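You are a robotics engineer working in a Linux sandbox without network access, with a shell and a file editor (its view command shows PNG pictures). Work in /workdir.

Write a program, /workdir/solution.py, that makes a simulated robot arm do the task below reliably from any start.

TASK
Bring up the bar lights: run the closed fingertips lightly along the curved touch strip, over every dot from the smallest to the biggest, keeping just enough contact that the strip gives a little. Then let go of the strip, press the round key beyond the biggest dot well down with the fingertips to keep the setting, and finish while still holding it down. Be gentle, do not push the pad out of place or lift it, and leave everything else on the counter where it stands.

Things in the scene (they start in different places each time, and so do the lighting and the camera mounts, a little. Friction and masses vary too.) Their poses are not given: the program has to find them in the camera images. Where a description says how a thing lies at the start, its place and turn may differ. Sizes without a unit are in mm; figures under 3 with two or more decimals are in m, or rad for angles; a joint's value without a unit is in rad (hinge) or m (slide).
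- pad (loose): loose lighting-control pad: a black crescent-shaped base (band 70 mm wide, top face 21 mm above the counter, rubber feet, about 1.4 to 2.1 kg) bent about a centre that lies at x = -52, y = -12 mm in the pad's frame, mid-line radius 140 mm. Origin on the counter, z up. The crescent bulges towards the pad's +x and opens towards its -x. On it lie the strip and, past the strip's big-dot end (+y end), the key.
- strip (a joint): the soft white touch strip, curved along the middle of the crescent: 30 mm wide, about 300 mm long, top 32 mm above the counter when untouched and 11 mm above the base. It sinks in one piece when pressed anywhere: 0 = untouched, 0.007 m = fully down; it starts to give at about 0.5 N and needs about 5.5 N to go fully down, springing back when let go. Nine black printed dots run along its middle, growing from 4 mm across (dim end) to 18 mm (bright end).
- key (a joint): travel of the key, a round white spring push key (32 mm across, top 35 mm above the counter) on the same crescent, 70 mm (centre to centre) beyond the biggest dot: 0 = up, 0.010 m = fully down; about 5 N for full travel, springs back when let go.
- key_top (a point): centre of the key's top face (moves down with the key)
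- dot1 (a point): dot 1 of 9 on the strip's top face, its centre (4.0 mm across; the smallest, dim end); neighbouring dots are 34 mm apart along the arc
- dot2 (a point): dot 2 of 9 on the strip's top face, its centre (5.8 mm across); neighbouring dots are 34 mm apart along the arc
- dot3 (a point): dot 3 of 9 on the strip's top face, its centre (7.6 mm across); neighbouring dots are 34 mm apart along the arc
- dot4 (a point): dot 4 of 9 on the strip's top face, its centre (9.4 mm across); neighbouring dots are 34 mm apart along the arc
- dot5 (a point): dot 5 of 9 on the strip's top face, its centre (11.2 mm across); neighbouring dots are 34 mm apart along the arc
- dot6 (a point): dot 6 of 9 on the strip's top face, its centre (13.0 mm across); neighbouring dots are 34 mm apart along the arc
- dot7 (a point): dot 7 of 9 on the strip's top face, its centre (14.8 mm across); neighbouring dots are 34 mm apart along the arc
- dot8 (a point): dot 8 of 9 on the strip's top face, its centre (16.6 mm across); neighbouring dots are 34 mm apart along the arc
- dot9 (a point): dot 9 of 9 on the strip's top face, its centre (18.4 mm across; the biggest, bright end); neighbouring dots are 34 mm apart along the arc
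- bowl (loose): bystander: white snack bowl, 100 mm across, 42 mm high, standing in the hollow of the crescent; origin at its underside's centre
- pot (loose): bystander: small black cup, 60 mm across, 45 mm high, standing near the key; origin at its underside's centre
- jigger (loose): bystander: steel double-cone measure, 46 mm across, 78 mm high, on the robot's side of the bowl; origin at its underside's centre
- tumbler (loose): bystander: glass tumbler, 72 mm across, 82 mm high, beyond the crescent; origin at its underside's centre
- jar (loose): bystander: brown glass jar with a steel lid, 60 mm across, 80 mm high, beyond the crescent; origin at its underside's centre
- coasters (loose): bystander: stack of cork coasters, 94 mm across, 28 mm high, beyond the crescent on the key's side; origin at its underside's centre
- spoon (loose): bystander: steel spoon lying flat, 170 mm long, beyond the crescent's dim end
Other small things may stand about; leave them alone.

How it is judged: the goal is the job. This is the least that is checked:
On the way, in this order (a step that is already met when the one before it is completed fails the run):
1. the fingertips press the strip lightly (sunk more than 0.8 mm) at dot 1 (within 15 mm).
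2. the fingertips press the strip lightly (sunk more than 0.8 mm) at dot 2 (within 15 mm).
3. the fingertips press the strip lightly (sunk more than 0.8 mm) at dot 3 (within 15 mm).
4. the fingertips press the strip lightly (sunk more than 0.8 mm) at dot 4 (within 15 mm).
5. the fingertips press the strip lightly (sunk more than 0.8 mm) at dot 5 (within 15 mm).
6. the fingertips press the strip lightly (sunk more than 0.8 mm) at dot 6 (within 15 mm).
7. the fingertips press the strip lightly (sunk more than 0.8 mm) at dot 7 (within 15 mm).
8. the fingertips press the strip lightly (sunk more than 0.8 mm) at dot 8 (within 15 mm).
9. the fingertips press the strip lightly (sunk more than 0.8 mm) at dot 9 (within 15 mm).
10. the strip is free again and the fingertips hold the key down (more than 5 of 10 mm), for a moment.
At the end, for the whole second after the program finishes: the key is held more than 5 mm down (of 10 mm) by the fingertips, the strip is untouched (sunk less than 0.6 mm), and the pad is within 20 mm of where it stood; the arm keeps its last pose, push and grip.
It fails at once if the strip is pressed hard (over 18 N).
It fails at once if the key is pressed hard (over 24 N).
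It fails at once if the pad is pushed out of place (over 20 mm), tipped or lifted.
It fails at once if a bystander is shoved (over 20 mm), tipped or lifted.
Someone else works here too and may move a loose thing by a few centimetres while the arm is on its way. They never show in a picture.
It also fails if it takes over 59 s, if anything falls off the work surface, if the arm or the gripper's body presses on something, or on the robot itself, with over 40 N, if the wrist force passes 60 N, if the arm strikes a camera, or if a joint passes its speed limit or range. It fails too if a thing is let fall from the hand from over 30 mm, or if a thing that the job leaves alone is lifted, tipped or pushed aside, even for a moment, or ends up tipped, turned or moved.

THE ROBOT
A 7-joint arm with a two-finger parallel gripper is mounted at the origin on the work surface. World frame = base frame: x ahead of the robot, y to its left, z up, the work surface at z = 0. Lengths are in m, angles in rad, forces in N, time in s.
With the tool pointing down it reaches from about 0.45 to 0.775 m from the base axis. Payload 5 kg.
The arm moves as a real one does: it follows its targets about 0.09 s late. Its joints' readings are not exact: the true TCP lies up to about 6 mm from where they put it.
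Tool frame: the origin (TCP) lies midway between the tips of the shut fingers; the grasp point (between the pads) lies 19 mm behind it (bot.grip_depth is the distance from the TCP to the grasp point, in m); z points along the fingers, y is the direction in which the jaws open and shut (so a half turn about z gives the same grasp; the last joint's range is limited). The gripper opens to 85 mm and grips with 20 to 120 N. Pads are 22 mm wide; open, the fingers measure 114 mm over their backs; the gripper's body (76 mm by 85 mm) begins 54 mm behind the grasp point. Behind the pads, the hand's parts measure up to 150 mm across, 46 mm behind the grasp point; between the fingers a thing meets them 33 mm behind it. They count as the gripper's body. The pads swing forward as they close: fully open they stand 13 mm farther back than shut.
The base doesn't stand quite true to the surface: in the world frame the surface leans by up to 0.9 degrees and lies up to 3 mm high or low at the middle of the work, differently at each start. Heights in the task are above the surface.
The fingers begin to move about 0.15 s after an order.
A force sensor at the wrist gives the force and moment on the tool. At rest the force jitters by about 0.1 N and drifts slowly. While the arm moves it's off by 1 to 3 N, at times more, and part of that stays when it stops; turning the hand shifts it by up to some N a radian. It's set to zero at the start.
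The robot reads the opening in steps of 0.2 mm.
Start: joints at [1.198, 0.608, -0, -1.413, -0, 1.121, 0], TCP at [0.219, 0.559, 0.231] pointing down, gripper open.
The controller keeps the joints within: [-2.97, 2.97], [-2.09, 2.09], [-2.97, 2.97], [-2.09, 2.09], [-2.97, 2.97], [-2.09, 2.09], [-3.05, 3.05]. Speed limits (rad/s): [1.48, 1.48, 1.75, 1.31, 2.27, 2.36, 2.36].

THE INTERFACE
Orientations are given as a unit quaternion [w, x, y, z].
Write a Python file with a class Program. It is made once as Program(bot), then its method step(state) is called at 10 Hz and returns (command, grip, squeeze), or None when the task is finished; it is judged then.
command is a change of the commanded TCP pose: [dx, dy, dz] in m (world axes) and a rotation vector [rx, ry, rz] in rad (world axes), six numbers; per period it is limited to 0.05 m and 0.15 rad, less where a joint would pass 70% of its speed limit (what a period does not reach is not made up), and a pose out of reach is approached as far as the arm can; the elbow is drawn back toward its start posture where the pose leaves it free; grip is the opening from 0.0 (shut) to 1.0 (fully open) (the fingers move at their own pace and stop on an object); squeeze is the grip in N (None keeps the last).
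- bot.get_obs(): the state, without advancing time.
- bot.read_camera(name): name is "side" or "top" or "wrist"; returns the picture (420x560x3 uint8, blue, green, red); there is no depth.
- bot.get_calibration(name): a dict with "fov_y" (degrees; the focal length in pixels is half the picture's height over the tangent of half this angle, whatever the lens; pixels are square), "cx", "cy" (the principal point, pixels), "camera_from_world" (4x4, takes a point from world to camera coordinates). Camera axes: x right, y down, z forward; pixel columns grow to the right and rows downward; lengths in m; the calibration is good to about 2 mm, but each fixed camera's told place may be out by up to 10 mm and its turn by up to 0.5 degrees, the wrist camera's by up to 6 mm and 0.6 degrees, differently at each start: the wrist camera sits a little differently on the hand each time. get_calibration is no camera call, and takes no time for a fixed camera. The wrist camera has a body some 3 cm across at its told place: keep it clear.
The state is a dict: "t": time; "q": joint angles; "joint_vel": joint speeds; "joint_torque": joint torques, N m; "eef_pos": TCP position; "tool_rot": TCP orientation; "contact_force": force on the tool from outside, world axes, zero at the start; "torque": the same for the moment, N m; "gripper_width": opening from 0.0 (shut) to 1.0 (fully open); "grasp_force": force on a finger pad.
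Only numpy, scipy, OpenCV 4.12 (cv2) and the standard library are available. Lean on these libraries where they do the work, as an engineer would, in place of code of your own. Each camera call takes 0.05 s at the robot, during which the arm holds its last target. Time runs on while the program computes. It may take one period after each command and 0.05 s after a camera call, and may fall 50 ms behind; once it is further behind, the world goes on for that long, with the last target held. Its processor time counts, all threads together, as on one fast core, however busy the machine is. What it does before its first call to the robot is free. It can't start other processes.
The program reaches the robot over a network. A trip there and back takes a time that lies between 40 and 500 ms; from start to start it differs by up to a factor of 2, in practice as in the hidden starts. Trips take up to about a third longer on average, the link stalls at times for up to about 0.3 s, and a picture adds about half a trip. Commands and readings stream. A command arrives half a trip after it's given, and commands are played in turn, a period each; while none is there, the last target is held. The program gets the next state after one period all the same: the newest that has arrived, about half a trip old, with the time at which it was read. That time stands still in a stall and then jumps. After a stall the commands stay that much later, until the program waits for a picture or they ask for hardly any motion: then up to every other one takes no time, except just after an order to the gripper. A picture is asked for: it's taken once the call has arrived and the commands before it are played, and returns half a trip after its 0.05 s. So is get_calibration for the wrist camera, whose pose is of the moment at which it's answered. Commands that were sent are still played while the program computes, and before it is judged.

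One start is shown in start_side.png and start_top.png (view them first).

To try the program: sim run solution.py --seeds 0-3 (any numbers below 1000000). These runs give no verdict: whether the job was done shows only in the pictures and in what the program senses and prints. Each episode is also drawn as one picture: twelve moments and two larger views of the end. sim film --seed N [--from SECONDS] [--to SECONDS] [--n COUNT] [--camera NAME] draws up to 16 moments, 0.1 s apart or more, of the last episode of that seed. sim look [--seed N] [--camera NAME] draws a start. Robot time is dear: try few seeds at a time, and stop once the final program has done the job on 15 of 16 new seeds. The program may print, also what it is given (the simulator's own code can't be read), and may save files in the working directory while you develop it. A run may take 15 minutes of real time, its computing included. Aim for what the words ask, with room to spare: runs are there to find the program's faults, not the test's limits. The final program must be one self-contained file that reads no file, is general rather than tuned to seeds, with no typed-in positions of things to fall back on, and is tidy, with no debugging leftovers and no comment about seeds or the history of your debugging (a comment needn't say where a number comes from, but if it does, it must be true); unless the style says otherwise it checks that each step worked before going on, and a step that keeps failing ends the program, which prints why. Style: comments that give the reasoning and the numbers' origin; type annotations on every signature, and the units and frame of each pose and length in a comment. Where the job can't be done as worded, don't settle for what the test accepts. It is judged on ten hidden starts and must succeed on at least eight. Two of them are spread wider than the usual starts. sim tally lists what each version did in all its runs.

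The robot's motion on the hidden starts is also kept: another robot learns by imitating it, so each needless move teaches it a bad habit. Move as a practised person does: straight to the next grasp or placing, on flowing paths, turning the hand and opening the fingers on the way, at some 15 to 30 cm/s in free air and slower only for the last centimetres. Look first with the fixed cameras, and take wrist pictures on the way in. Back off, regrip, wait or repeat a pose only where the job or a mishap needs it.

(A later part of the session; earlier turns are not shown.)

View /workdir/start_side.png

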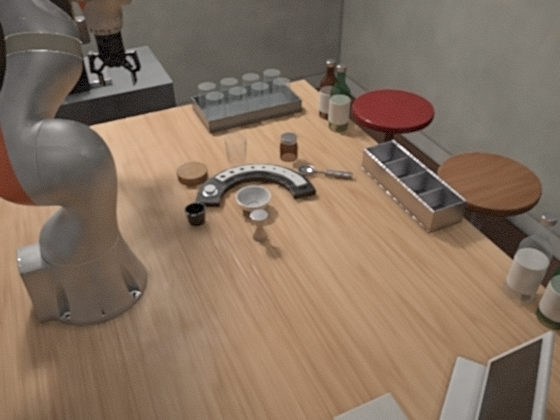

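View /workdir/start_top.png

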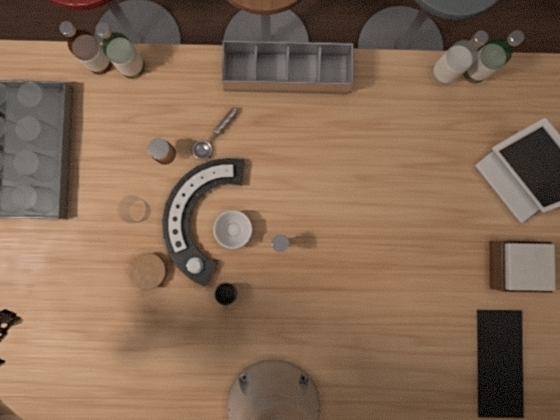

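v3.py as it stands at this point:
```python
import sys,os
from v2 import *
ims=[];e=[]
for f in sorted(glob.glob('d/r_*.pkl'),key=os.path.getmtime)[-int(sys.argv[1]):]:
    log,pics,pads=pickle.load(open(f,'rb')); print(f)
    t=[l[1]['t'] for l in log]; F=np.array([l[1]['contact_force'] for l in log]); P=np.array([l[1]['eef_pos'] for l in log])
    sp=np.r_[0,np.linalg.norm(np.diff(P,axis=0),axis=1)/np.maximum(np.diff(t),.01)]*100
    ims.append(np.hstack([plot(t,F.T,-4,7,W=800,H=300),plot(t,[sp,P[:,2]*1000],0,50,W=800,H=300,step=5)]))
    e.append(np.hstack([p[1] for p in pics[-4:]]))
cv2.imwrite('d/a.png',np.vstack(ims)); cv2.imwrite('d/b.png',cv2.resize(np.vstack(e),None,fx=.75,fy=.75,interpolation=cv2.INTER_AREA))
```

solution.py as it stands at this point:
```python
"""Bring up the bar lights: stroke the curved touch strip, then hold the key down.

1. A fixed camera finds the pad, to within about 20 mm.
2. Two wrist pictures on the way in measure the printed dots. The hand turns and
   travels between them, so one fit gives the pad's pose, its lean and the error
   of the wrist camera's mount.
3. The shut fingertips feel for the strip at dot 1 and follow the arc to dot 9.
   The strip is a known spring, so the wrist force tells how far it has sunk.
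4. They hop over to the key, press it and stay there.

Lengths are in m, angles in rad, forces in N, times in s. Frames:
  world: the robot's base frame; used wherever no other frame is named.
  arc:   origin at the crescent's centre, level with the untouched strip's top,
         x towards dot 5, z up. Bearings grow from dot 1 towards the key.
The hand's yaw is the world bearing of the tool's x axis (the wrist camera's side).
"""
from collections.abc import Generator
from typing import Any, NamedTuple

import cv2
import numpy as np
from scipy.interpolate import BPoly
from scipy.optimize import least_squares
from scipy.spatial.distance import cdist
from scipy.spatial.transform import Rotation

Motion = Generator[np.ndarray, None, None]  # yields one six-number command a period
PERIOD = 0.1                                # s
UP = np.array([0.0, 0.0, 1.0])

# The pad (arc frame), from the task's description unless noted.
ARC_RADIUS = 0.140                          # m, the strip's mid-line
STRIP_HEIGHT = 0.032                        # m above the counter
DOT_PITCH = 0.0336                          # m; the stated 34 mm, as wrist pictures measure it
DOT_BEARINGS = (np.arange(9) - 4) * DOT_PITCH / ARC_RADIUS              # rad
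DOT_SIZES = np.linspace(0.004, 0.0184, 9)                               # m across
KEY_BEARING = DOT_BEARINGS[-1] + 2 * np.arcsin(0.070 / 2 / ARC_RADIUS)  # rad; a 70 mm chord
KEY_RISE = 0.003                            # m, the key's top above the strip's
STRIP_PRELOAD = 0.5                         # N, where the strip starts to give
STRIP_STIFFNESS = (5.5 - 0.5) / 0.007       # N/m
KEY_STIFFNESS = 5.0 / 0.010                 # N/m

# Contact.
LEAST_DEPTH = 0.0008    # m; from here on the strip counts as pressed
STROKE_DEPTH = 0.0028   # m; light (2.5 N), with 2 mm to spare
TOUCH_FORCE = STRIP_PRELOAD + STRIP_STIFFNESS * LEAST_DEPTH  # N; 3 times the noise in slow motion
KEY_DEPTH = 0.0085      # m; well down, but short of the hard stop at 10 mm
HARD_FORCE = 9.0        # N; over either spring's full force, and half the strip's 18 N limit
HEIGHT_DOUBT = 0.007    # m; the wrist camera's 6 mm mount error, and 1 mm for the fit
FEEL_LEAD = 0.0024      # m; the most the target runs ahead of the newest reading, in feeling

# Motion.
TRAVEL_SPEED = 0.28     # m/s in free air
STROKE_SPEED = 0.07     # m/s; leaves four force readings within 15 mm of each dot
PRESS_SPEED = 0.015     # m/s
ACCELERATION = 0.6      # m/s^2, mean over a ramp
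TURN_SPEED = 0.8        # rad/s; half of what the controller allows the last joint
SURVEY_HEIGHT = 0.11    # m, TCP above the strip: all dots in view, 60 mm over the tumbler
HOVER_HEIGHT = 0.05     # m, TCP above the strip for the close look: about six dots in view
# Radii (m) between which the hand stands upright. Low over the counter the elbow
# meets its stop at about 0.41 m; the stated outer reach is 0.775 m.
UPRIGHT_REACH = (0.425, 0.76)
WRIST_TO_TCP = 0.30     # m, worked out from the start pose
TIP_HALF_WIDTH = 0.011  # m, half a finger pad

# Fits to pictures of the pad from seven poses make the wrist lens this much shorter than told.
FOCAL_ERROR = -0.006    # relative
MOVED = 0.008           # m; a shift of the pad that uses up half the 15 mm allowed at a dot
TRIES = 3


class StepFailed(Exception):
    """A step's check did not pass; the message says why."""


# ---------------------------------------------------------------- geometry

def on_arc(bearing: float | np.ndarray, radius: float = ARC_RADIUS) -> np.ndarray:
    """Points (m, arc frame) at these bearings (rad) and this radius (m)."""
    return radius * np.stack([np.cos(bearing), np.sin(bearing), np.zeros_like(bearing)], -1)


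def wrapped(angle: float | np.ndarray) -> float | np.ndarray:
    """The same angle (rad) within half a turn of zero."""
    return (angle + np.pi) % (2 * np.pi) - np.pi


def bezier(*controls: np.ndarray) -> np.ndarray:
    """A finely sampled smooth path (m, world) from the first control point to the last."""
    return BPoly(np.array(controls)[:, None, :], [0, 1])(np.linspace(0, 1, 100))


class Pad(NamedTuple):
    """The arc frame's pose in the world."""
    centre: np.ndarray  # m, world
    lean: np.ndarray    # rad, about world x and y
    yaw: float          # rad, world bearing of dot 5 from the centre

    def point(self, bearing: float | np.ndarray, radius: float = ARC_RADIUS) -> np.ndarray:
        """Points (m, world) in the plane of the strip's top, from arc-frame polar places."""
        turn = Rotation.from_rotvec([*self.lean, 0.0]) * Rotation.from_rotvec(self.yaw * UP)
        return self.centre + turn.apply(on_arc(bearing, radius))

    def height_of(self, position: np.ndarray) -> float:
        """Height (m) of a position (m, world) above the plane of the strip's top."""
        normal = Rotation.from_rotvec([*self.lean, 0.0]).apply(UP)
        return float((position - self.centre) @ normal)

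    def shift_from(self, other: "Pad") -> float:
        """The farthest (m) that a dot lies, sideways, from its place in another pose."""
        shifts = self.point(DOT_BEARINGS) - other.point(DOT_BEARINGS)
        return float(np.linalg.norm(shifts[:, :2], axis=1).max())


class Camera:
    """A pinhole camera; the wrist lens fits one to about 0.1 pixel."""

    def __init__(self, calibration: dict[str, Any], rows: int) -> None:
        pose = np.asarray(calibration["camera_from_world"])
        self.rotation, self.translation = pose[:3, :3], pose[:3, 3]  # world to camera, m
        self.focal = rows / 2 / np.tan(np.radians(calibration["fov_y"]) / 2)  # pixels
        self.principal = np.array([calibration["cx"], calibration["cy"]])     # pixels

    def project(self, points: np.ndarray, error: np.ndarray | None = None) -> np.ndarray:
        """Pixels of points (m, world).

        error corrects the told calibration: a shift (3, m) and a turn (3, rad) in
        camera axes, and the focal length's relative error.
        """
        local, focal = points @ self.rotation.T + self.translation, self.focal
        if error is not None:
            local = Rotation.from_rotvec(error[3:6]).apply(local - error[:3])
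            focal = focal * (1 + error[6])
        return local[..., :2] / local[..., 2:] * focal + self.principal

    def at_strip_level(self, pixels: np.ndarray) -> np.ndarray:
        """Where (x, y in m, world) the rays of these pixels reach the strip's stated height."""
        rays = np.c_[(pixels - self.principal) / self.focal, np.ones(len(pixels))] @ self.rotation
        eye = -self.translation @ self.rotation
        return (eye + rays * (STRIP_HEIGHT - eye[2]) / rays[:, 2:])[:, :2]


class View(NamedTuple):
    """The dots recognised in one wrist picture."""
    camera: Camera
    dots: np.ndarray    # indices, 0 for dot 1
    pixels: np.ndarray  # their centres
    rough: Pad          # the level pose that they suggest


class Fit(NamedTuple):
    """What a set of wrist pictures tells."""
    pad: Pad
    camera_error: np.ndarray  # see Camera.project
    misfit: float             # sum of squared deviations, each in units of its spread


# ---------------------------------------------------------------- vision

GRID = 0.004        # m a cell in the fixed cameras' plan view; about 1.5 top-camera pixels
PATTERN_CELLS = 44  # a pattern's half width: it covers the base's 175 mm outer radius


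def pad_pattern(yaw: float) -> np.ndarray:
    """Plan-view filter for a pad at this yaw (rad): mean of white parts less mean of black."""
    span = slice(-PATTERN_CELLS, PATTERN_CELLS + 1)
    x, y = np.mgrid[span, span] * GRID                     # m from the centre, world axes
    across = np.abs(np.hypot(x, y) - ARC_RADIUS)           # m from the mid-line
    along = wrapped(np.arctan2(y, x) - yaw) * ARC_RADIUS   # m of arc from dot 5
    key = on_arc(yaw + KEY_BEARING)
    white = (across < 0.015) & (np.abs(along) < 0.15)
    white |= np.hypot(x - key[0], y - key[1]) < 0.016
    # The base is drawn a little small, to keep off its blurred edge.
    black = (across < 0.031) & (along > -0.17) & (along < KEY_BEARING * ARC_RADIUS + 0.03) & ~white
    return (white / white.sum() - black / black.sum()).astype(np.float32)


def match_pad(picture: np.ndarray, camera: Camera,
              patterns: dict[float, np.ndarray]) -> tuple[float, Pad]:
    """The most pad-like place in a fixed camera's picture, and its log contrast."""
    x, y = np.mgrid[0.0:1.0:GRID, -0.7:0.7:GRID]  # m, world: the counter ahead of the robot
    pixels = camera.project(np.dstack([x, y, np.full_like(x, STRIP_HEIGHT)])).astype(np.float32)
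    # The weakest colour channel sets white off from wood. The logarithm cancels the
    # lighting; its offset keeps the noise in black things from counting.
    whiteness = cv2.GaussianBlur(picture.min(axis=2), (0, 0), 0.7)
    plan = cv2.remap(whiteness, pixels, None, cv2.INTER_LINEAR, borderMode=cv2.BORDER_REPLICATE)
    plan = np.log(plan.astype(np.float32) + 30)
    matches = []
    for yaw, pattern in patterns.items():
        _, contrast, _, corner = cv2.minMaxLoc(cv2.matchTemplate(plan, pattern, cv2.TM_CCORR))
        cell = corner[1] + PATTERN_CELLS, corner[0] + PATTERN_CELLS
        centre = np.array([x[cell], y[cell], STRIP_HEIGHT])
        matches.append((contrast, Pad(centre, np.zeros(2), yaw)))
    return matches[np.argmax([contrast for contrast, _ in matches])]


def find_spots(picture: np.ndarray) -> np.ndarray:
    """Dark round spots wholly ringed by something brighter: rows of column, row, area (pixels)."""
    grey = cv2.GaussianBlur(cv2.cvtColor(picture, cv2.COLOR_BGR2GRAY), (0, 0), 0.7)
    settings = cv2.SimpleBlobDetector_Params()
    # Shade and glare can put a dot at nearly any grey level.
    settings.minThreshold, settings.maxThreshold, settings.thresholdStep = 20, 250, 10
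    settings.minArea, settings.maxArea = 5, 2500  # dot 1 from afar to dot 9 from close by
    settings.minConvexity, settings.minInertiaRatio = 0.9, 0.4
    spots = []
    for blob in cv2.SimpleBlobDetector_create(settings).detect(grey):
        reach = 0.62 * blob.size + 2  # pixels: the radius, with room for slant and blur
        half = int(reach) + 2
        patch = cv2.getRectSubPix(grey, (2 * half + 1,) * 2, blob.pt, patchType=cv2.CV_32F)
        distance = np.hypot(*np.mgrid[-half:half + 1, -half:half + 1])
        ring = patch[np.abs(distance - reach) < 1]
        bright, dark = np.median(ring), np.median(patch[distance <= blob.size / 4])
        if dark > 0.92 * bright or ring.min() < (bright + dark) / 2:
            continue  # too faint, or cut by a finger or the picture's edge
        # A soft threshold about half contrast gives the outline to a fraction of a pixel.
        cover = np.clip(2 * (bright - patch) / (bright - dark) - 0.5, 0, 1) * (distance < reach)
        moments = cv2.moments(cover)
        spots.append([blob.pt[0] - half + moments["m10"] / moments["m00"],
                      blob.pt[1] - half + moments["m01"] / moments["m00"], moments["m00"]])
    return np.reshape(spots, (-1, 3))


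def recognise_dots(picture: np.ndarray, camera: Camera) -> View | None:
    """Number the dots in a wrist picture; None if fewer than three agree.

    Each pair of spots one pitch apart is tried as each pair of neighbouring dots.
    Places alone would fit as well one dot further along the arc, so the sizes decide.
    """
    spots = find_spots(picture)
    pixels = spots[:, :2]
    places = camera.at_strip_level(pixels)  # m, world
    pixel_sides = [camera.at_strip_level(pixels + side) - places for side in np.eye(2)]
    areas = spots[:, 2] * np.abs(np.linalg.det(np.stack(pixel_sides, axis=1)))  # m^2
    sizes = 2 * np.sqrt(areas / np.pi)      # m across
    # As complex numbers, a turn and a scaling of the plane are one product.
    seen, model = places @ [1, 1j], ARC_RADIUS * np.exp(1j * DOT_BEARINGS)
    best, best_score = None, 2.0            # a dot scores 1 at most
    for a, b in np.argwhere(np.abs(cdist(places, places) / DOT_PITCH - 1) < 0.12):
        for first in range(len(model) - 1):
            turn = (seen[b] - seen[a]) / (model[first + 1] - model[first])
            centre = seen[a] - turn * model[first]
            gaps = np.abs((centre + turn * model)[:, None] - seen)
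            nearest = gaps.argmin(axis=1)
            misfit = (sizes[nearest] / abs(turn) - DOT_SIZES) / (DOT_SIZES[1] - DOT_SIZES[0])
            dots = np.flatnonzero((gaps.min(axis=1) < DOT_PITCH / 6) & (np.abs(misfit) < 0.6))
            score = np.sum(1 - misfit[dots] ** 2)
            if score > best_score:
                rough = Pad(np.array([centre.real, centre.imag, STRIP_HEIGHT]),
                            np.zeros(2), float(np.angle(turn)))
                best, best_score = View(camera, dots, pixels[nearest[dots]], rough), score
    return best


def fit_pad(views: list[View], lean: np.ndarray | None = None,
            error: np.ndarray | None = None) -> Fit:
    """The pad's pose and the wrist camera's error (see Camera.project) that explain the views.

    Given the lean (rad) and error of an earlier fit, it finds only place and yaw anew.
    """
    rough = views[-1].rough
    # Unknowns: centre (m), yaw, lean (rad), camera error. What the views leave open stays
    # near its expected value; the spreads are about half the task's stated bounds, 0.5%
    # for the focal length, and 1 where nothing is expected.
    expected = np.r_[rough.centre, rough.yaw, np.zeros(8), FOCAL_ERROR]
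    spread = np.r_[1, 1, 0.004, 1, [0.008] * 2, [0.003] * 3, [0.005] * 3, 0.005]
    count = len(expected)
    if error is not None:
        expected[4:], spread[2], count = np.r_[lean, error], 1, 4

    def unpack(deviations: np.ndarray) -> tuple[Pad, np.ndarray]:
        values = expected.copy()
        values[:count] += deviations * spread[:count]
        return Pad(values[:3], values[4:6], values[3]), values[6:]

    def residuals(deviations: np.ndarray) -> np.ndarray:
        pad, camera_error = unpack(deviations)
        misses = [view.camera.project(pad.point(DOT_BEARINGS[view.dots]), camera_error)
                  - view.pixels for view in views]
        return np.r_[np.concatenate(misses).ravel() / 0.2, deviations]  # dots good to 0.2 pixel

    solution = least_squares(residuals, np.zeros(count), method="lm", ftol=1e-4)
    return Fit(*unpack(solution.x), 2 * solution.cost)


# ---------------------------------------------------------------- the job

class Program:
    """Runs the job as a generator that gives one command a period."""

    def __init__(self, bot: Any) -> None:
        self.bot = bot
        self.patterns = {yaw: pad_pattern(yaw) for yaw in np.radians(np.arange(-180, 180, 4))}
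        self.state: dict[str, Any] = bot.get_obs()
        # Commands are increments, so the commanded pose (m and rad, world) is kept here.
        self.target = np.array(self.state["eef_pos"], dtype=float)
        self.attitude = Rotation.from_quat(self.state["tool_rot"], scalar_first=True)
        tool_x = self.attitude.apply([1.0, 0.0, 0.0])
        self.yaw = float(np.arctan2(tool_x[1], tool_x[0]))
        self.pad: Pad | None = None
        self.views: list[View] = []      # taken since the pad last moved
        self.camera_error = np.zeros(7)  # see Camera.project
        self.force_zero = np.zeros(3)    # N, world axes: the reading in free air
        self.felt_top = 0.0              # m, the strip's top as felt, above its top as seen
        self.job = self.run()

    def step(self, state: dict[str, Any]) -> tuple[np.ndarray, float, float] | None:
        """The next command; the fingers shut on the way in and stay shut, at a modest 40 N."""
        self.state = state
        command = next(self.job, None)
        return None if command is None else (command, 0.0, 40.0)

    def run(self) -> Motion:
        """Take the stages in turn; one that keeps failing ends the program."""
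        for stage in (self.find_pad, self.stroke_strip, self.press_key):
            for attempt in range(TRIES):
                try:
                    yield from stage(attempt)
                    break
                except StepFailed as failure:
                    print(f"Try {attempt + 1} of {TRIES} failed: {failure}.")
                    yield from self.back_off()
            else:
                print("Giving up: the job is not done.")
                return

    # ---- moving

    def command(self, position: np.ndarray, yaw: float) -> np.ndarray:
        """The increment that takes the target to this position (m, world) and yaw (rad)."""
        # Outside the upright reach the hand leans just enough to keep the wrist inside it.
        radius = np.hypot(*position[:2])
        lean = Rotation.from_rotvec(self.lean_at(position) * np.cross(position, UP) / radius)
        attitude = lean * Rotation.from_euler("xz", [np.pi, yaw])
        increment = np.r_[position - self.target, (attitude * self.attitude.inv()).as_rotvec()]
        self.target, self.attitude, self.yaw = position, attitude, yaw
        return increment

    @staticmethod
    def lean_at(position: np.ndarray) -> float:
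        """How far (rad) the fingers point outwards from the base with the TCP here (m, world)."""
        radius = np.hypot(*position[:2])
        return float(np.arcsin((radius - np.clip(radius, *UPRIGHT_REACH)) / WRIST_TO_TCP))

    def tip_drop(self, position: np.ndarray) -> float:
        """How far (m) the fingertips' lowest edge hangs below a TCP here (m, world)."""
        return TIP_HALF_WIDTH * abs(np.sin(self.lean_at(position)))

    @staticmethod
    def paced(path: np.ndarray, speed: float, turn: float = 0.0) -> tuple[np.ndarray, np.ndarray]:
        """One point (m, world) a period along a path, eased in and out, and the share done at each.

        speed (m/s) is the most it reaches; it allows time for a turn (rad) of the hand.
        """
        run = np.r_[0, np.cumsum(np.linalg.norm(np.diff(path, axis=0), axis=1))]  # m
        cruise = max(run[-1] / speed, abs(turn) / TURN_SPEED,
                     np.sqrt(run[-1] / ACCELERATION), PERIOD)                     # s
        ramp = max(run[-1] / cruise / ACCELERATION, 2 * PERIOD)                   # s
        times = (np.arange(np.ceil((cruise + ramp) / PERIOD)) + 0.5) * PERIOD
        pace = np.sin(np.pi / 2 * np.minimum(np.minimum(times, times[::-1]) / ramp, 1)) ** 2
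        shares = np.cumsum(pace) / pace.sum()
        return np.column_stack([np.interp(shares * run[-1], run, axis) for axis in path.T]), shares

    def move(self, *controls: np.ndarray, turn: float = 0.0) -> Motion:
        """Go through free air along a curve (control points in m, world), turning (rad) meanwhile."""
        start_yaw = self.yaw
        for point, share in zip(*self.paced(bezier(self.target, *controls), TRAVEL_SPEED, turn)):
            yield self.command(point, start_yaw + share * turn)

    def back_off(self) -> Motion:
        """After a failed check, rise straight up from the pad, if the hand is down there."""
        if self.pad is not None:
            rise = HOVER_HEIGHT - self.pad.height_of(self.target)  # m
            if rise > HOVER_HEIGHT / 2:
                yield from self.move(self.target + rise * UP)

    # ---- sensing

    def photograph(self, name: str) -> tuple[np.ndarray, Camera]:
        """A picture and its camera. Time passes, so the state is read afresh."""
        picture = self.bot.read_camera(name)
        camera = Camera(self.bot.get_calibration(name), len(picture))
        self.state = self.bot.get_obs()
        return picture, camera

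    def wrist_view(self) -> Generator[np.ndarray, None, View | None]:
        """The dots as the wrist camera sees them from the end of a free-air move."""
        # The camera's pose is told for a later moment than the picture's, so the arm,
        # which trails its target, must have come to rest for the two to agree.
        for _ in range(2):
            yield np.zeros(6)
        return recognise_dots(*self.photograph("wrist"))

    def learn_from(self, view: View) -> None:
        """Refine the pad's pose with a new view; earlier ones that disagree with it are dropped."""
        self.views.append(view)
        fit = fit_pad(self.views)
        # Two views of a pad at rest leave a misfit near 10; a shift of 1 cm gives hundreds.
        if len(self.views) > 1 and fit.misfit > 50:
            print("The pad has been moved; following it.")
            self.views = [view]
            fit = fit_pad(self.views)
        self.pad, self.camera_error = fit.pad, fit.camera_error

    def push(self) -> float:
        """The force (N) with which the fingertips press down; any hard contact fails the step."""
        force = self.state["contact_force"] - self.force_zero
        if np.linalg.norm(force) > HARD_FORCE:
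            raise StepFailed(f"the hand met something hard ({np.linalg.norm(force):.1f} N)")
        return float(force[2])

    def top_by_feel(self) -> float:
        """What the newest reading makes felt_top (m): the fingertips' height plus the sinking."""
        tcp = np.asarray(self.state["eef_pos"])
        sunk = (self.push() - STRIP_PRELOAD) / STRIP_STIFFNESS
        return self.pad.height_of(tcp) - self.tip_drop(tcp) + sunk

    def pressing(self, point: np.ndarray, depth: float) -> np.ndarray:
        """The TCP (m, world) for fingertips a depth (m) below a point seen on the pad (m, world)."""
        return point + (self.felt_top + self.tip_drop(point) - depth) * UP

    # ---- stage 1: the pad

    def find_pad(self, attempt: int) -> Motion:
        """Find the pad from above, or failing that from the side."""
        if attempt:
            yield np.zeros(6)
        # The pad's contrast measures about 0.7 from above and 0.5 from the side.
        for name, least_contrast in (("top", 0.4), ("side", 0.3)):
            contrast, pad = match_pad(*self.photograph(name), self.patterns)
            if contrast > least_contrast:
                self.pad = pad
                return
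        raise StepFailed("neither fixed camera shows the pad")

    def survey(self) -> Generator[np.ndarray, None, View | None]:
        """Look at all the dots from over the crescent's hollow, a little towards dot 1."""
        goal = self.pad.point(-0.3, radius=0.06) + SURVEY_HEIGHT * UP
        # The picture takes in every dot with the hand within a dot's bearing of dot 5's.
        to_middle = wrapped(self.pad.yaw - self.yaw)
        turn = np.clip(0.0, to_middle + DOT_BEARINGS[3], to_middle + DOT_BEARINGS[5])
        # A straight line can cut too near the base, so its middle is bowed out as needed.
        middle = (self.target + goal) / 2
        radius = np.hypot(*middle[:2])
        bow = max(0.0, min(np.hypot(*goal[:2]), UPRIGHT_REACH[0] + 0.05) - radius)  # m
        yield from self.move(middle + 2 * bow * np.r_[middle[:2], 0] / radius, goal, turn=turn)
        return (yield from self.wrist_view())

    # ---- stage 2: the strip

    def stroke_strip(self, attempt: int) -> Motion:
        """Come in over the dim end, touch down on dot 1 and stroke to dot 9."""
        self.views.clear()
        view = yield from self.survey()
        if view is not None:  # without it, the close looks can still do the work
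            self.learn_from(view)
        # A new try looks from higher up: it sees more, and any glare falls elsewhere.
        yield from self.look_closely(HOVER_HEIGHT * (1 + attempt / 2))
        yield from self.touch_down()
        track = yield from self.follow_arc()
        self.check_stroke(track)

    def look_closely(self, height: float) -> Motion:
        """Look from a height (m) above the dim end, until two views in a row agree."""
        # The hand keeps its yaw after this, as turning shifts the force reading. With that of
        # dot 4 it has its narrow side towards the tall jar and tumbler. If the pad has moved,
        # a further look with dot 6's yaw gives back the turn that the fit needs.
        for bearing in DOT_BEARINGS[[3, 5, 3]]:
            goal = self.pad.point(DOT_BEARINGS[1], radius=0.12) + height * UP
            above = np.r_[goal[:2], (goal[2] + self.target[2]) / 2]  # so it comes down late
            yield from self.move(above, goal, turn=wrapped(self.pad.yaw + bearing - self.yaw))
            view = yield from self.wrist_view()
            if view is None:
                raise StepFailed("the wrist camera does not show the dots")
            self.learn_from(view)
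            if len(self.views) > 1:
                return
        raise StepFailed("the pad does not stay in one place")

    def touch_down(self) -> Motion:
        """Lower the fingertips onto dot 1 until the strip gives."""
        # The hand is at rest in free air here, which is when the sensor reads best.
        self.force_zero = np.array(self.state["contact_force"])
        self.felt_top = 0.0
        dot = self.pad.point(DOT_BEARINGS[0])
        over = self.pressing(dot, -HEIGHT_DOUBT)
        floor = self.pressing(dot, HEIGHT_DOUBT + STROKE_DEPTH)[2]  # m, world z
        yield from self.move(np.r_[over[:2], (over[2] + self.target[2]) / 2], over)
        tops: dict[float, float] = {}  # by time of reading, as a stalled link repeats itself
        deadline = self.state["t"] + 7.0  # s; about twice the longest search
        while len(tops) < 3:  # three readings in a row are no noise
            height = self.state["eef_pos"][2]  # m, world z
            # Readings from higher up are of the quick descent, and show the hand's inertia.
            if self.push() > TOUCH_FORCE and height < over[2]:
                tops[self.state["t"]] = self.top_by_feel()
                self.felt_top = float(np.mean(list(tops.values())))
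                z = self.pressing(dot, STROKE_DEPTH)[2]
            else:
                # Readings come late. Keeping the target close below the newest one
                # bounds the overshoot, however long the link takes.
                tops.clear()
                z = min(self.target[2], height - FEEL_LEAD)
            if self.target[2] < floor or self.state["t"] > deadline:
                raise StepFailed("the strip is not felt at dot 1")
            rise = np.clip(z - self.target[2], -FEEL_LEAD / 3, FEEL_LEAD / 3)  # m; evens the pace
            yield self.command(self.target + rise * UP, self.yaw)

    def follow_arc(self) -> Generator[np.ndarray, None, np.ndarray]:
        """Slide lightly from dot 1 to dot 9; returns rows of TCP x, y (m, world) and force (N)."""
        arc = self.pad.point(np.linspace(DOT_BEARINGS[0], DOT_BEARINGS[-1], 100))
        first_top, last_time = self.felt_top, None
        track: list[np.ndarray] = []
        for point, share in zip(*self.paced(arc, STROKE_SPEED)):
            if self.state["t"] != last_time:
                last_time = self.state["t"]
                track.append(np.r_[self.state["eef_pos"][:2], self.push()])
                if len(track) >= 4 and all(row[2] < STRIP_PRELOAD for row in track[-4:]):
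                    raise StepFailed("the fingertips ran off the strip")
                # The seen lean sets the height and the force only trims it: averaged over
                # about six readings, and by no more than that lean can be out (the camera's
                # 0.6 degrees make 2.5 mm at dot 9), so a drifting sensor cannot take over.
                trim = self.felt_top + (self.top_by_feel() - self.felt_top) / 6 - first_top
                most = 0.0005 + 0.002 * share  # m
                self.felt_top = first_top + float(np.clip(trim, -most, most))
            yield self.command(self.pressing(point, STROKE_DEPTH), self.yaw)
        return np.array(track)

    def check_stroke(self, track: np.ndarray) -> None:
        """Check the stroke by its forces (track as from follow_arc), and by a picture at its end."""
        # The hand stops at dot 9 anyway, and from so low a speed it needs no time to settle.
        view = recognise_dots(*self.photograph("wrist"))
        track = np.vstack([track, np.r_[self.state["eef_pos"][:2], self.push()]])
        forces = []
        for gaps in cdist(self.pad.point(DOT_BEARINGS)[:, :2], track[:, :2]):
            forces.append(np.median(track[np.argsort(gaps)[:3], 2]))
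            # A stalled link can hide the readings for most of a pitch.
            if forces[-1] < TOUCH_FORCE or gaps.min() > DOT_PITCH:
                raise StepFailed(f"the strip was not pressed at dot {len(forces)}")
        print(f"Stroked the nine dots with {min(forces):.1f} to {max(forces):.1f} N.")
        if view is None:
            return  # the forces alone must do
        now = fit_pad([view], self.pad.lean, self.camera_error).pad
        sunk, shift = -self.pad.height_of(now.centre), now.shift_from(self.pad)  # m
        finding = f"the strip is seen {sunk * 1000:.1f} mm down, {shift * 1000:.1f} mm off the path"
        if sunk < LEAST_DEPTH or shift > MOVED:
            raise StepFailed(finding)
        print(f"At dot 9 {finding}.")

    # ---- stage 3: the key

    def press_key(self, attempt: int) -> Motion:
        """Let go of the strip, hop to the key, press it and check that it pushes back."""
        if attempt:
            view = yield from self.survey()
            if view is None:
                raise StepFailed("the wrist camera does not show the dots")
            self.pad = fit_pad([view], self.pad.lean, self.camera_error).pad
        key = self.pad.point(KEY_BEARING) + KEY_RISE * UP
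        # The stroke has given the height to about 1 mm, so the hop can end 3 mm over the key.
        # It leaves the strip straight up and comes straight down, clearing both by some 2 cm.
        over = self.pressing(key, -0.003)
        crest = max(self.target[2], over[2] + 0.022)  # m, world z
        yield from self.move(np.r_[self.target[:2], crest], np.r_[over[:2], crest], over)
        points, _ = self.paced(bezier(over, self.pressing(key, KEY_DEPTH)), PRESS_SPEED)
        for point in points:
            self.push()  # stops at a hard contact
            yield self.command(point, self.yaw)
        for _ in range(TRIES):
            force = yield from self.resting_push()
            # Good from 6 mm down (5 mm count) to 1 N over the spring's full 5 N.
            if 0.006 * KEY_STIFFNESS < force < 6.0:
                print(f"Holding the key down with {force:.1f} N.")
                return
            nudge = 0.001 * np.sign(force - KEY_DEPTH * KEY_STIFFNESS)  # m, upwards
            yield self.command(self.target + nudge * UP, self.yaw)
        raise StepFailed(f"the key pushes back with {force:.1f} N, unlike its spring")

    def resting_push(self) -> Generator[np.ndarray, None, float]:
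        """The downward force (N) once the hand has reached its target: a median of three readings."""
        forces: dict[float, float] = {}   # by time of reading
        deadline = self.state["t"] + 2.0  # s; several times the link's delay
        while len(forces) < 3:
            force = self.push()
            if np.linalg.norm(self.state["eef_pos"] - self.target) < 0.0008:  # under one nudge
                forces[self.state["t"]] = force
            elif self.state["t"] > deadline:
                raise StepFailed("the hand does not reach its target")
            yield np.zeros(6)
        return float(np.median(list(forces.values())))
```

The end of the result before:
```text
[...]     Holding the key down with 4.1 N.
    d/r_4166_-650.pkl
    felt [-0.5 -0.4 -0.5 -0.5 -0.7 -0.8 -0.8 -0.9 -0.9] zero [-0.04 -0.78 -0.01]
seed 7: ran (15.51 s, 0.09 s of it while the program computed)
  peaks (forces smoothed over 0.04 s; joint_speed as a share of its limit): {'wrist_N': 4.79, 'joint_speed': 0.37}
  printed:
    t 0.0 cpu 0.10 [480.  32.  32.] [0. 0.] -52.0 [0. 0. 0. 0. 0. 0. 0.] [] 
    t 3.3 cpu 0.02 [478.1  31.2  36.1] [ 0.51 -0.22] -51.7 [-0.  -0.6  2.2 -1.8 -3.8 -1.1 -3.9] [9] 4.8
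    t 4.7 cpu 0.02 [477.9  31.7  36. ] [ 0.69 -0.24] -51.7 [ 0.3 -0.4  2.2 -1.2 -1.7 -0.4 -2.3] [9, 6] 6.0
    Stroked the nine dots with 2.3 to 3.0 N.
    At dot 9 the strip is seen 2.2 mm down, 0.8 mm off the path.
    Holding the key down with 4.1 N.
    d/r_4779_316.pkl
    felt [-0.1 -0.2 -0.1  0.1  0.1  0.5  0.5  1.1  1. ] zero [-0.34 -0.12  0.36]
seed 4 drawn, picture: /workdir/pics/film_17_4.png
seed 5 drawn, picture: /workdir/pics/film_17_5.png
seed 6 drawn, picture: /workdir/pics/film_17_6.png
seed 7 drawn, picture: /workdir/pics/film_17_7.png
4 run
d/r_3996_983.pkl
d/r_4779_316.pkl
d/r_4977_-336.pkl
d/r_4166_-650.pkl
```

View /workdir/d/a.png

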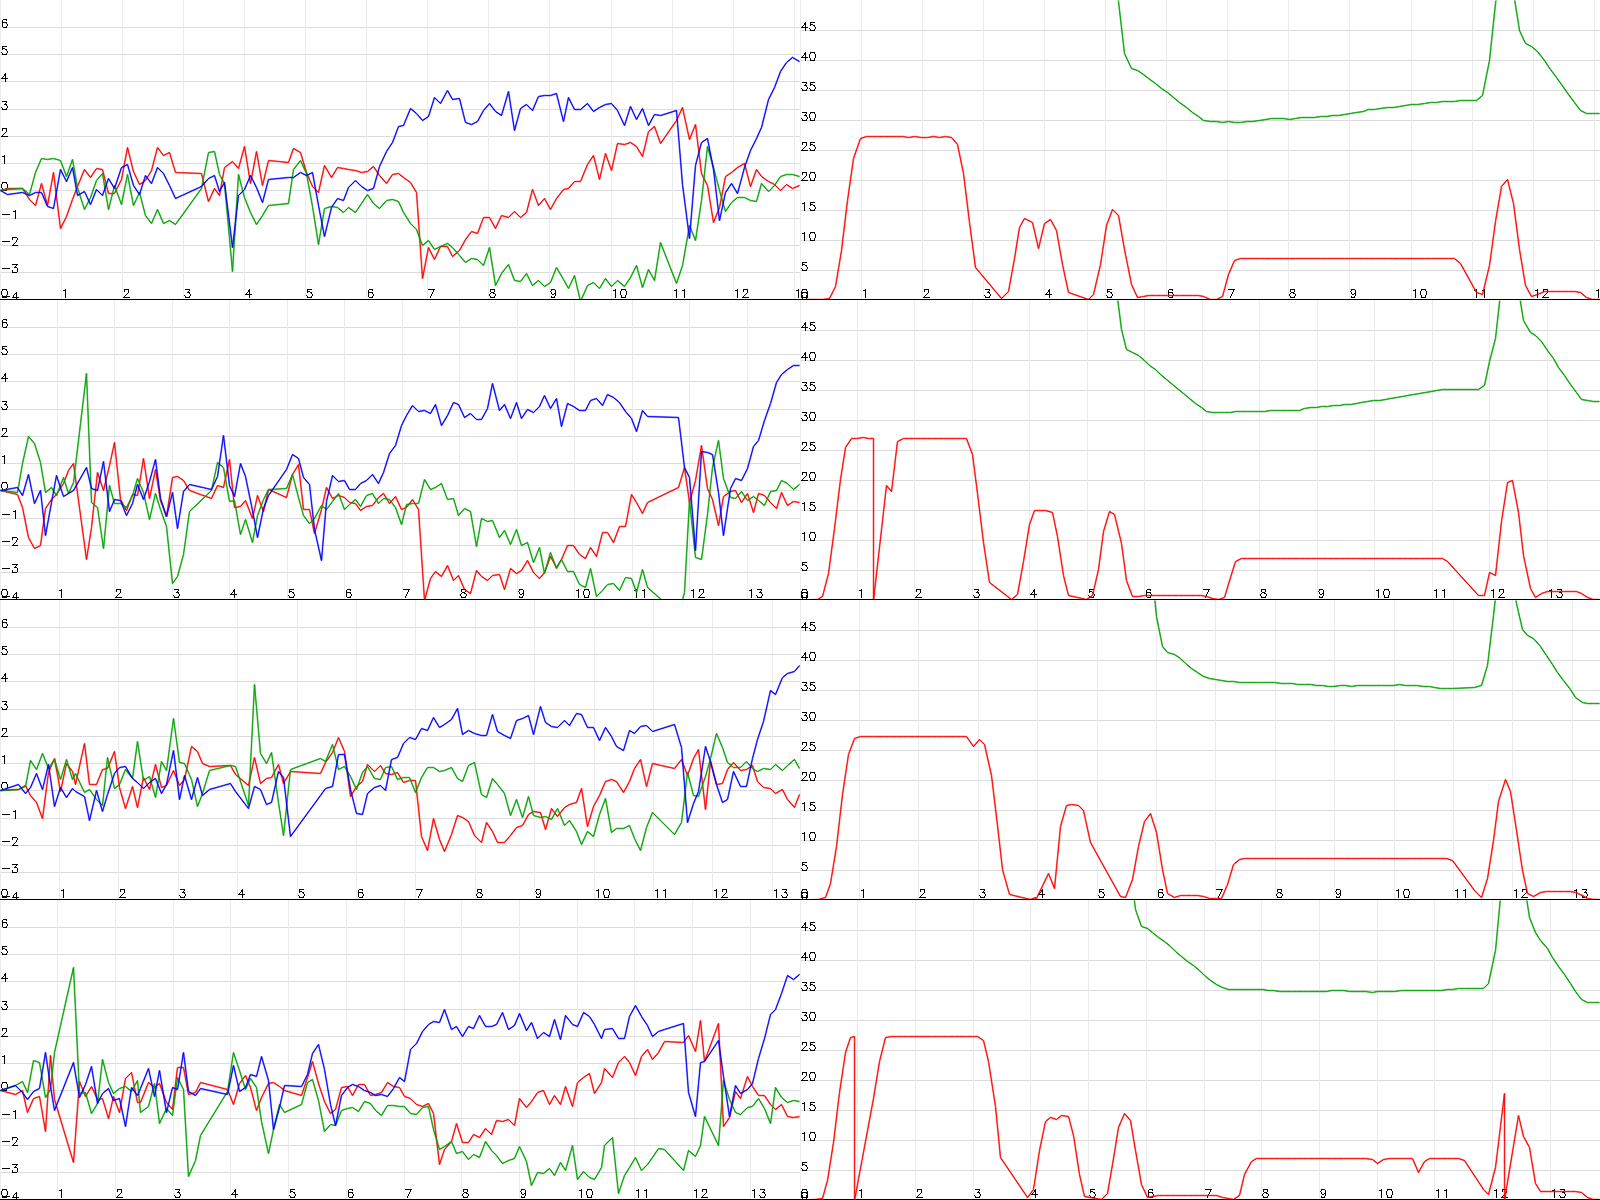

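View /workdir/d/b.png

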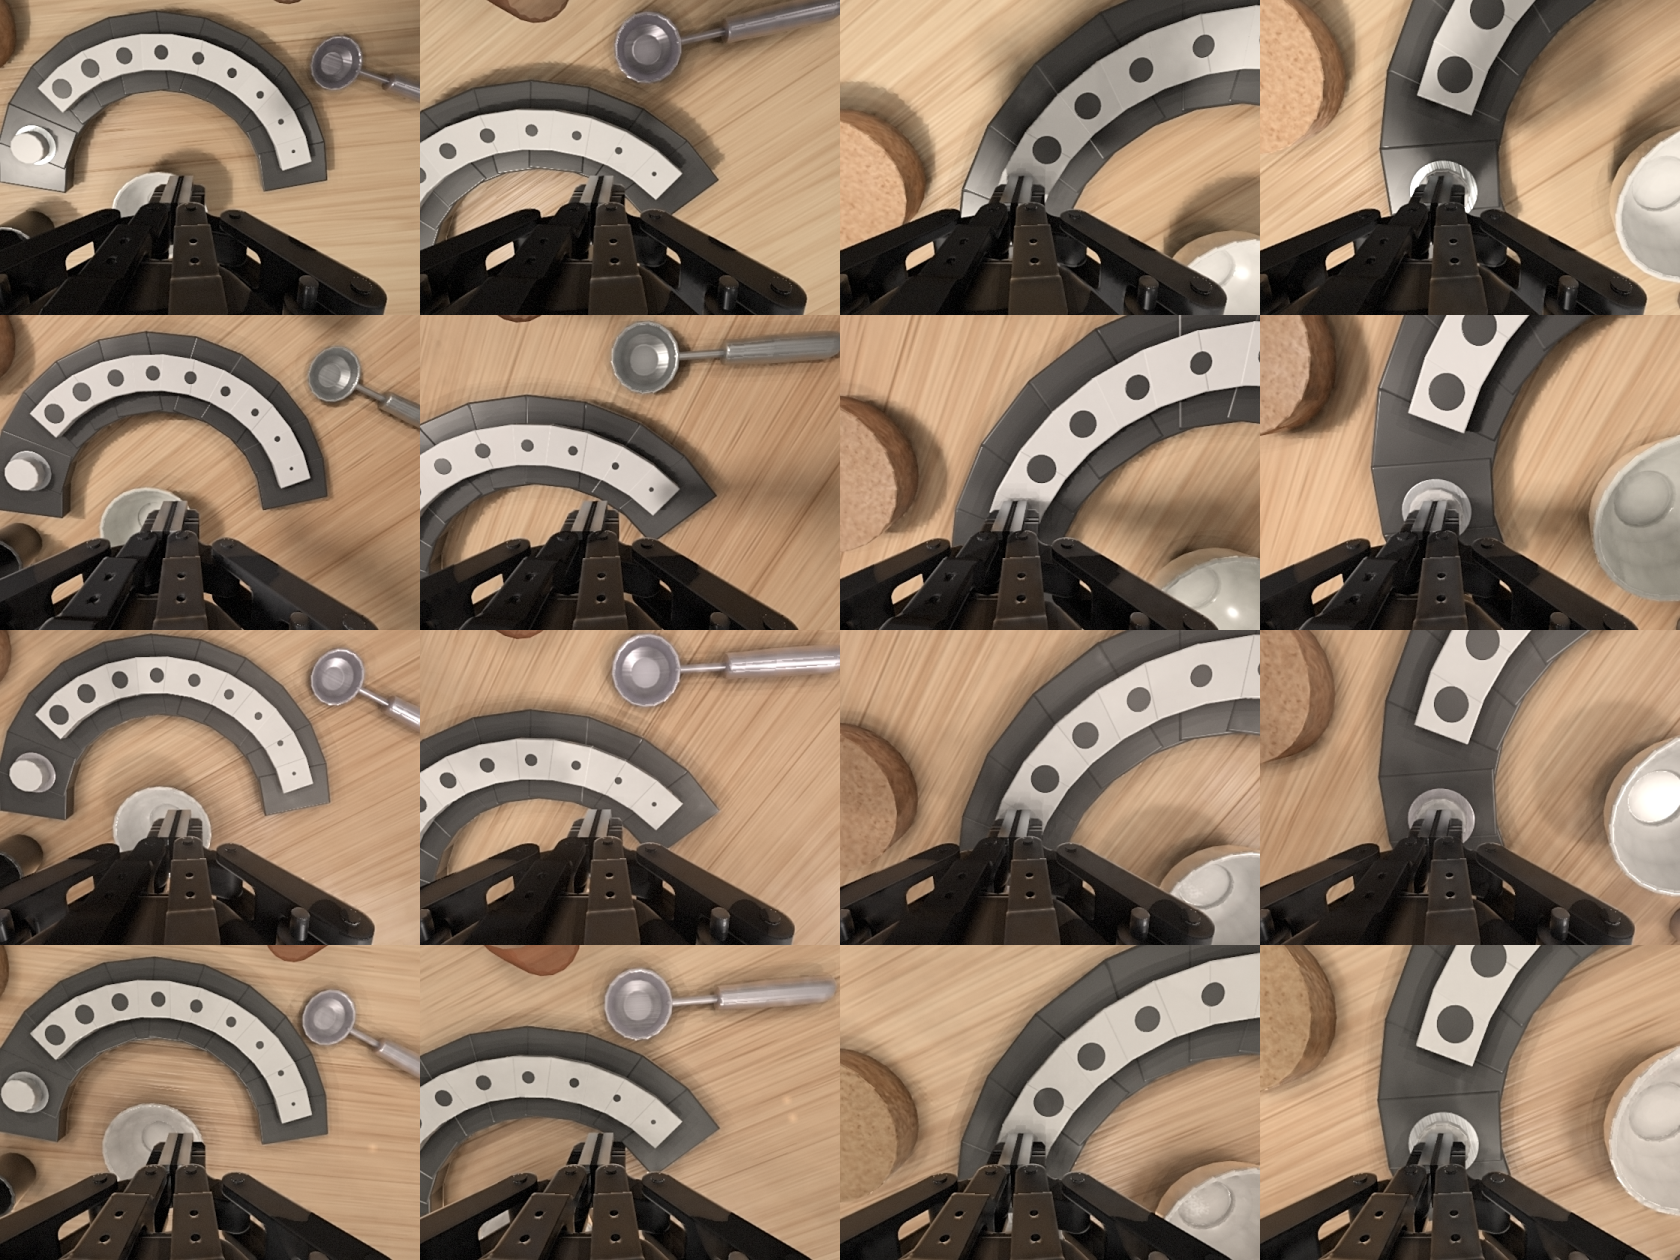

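```bash
cd /workdir; python3 - <<'E'
s=open('solution.py').read()
def rep(a,b):
    global s
    assert s.count(a)==1,a
    s=s.replace(a,b)
i=s.index("        self.views.append(view)\n        fit ="); j=s.index("        self.pad, self.camera_error = fit.pad")
s=s[:i]+'''        fit = fit_pad([*self.views, view])
        # A second view of a pad at rest adds about 3 to the misfit; a shift of 1 cm, 25 or more.
        if self.views and fit.misfit > fit_pad(self.views).misfit + 14:
            print("The pad has been moved; following it.")
            self.views.clear()
            fit = fit_pad([view])
        self.views.append(view)
'''+s[j:]
rep('''        # The picture takes in every dot with the hand within a dot's bearing of dot 5's.
        to_middle = wrapped(self.pad.yaw - self.yaw)
''','''        # The hand turns the way round that keeps the last joint nearer the middle of its range,
        # and no further than it must: any yaw from dot 4's to dot 6's shows every dot.
        azimuth = np.arctan2(goal[1], goal[0])
        to_middle = azimuth + wrapped(self.pad.yaw - azimuth) - self.yaw
''')
open('solution.py','w').write(s)
base=s+open('dbg_tail.py').read()
shift='''
_Q=Program
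class Program(_Q):
    def photograph(s,n):
        p,c=super().photograph(n)
        if len(s.pics)<=%d: c.translation=c.translation-c.rotation@np.array(%s)
        return p,c
'''
open('fA.py','w').write(base+shift%(2,[.025,-.025,0])+'\nUPRIGHT_REACH=(0.46,0.76)\n')
open('fB.py','w').write(base+shift%(3,[.028,.01,0]))
open('fC.py','w').write(base+'''
UPRIGHT_REACH=(0.46,0.76)
_Q=Program
class Program(_Q):
    def press_key(s,a):
        if a==0: s.pad=s.pad._replace(centre=s.pad.centre+[0,0.03,0])
        yield from super().press_key(a)
''')
E
cat > off3.py <<'E'
import pickle,glob,numpy as np
from solution import *
pat={y:pad_pattern(y) for y in np.radians(np.arange(-180,180,4))}
for f in sorted(glob.glob('d/p_*.pkl')):
    o=pickle.load(open(f,'rb')); r=[]
    for n in('top','side'):
        im,c=o[n]; c=Camera(c,420); v,p=match_pad(im,c,pat)
        m=np.zeros((420,560),np.uint8); cv2.fillPoly(m,[c.project(p.point(np.linspace(0,6.28,40),.2)).astype(np.int32)],1)
        r+=[v,match_pad(cv2.inpaint(im,m,3,0),c,pat)[0]]
    print(np.round(r,2))
E
python3 off3.py
sim run fA.py --seeds 2; sim run fB.py --seeds 6; sim run fC.py --seeds 3; python3 v3.py 3
```

View /workdir/d/a.png

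```text
[0.75 0.22 0.4  0.21]
[0.79 0.19 0.52 0.25]
[0.68 0.17 0.47 0.18]
[0.74 0.19 0.58 0.23]
[0.73 0.19 0.56 0.19]
seed 2: ran (16.89 s, 0.1 s of it while the program computed)
  peaks (forces smoothed over 0.04 s; joint_speed as a share of its limit): {'wrist_N': 4.53, 'joint_speed': 0.35}
  printed:
    t 0.0 cpu 0.10 [ 464. -136.   32.] [0. 0.] -64.0 [0. 0. 0. 0. 0. 0. 0.] [] 
    t 4.0 cpu 0.02 [ 451.8 -135.4   32.7] [ 0.28 -0.08] -64.3 [-0.  -0.1  0.4 -1.3 -1.6 -0.5 -5.3] [9] 2.3
    The pad has been moved; following it.
    t 5.3 cpu 0.03 [ 428.4 -109.    32.3] [ 0.28 -0.04] -64.3 [-0.  -0.1  0.2 -2.  -0.6 -0.2 -5.7] [7] 1.1
    t 6.5 cpu 0.02 [ 431.8 -111.8   32.4] [ 0.3  -0.15] -64.3 [-2.5 -3.3 -0.7 -2.4  1.3  0.5 -5.6] [7, 6] 4.8
    Stroked the nine dots with 2.3 to 2.9 N.
    At dot 9 the strip is seen 1.9 mm down, 2.4 mm off the path.
    Holding the key down with 4.2 N.
    d/r_4318_-1117.pkl
    felt [-0.8 -0.8 -0.6 -0.2  0.   0.1  0.5  0.6  0.9] zero [-0.59 -0.39  0.06]
seed 2 drawn, picture: /workdir/pics/film_18_2.png
1 run
seed 6: ran (25.47 s, 0.09 s of it while the program computed)
  peaks (forces smoothed over 0.04 s; joint_speed as a share of its limit): {'wrist_N': 5.04, 'joint_speed': 0.38}
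  printed:
    t 0.0 cpu 0.09 [444. -56.  32.] [0. 0.] -12.0 [0. 0. 0. 0. 0. 0. 0.] [] 
    t 3.5 cpu 0.02 [446.  -57.5  38.7] [0.28 0.14] -10.7 [-0.  -1.   3.6 -2.4 -2.2 -0.6 -3. ] [9] 6.4
    t 4.9 cpu 0.02 [444.5 -55.1  39.2] [0.16 0.33] -10.8 [-2.4  0.3  4.3 -1.9 -3.2 -2.6 -5.1] [9, 7] 9.8
    Try 1 of 3 failed: the fingertips ran off the strip.
    t 12.5 cpu 0.01 [416.4 -68.3  38.7] [0.24 0.15] -10.7 [-0.  -1.   3.6 -3.2 -1.  -0.3 -2.9] [9] 6.5
    t 13.8 cpu 0.02 [416.6 -68.5  39.1] [0.24 0.07] -10.5 [ 0.  -1.1  3.8 -3.7 -0.4  3.3 -5.2] [9, 7] 8.7
    Stroked the nine dots with 1.9 to 2.6 N.
    At dot 9 the strip is seen 3.7 mm down, 0.8 mm off the path.
    Holding the key down with 4.3 N.
    d/r_4166_-684.pkl
    felt [-0.9 -0.8 -0.9 -0.9 -1.5 -2.6 -2.9 -1.2 -1.2 -1.1 -1.3 -1.5 -1.4 -1.7
     -1.9] zero [ 0.28 -0.81  0.2 ]
seed 6 drawn, picture: /workdir/pics/film_19_6.png
1 run
seed 3: ran (21.86 s, 0.09 s of it while the program computed)
  peaks (forces smoothed over 0.04 s; joint_speed as a share of its limit): {'wrist_N': 4.13, 'joint_speed': 0.38}
  printed:
    t 0.0 cpu 0.08 [412. -64.  32.] [0. 0.] 0.0 [0. 0. 0. 0. 0. 0. 0.] [] 
    t 3.4 cpu 0.01 [412.7 -60.5  34.5] [ 0.37 -0.31] 0.3 [-0.  -0.4  1.3  2.2 -2.1 -0.6 -5.2] [9] 3.0
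    t 4.7 cpu 0.02 [411.9 -60.7  34.2] [ 0.25 -0.71] 0.3 [-1.   1.1  1.6 -0.2 -5.9 -2.5 -7.2] [9, 6] 6.7
    Stroked the nine dots with 1.9 to 2.8 N.
    At dot 9 the strip is seen 2.8 mm down, 2.1 mm off the path.
    t 11.6 cpu 0.01 [411.9 -30.7  34.2] [ 0.25 -0.71] 0.3 [-1.   1.1  1.6 -0.2 -5.9 -2.5 -7.2] [9, 6] 6.7
    Try 1 of 3 failed: the key pushes back with 0.1 N, unlike its spring.
    t 17.5 cpu 0.01 [410.9 -61.6  34.1] [ 0.25 -0.71] 0.3 [-1.   1.1  1.6 -0.2 -5.9 -2.5 -7.2] [9, 6] 6.7
    Holding the key down with 4.2 N.
    d/r_4108_-615.pkl
    felt [-2.7 -2.3 -2.5 -2.6 -2.3 -2.3 -2.4 -2.5 -2.7] zero [-0.47 -0.12 -0.47]
seed 3 drawn, picture: /workdir/pics/film_20_3.png
1 run
d/r_4318_-1117.pkl
d/r_4166_-684.pkl
d/r_4108_-615.pkl
```

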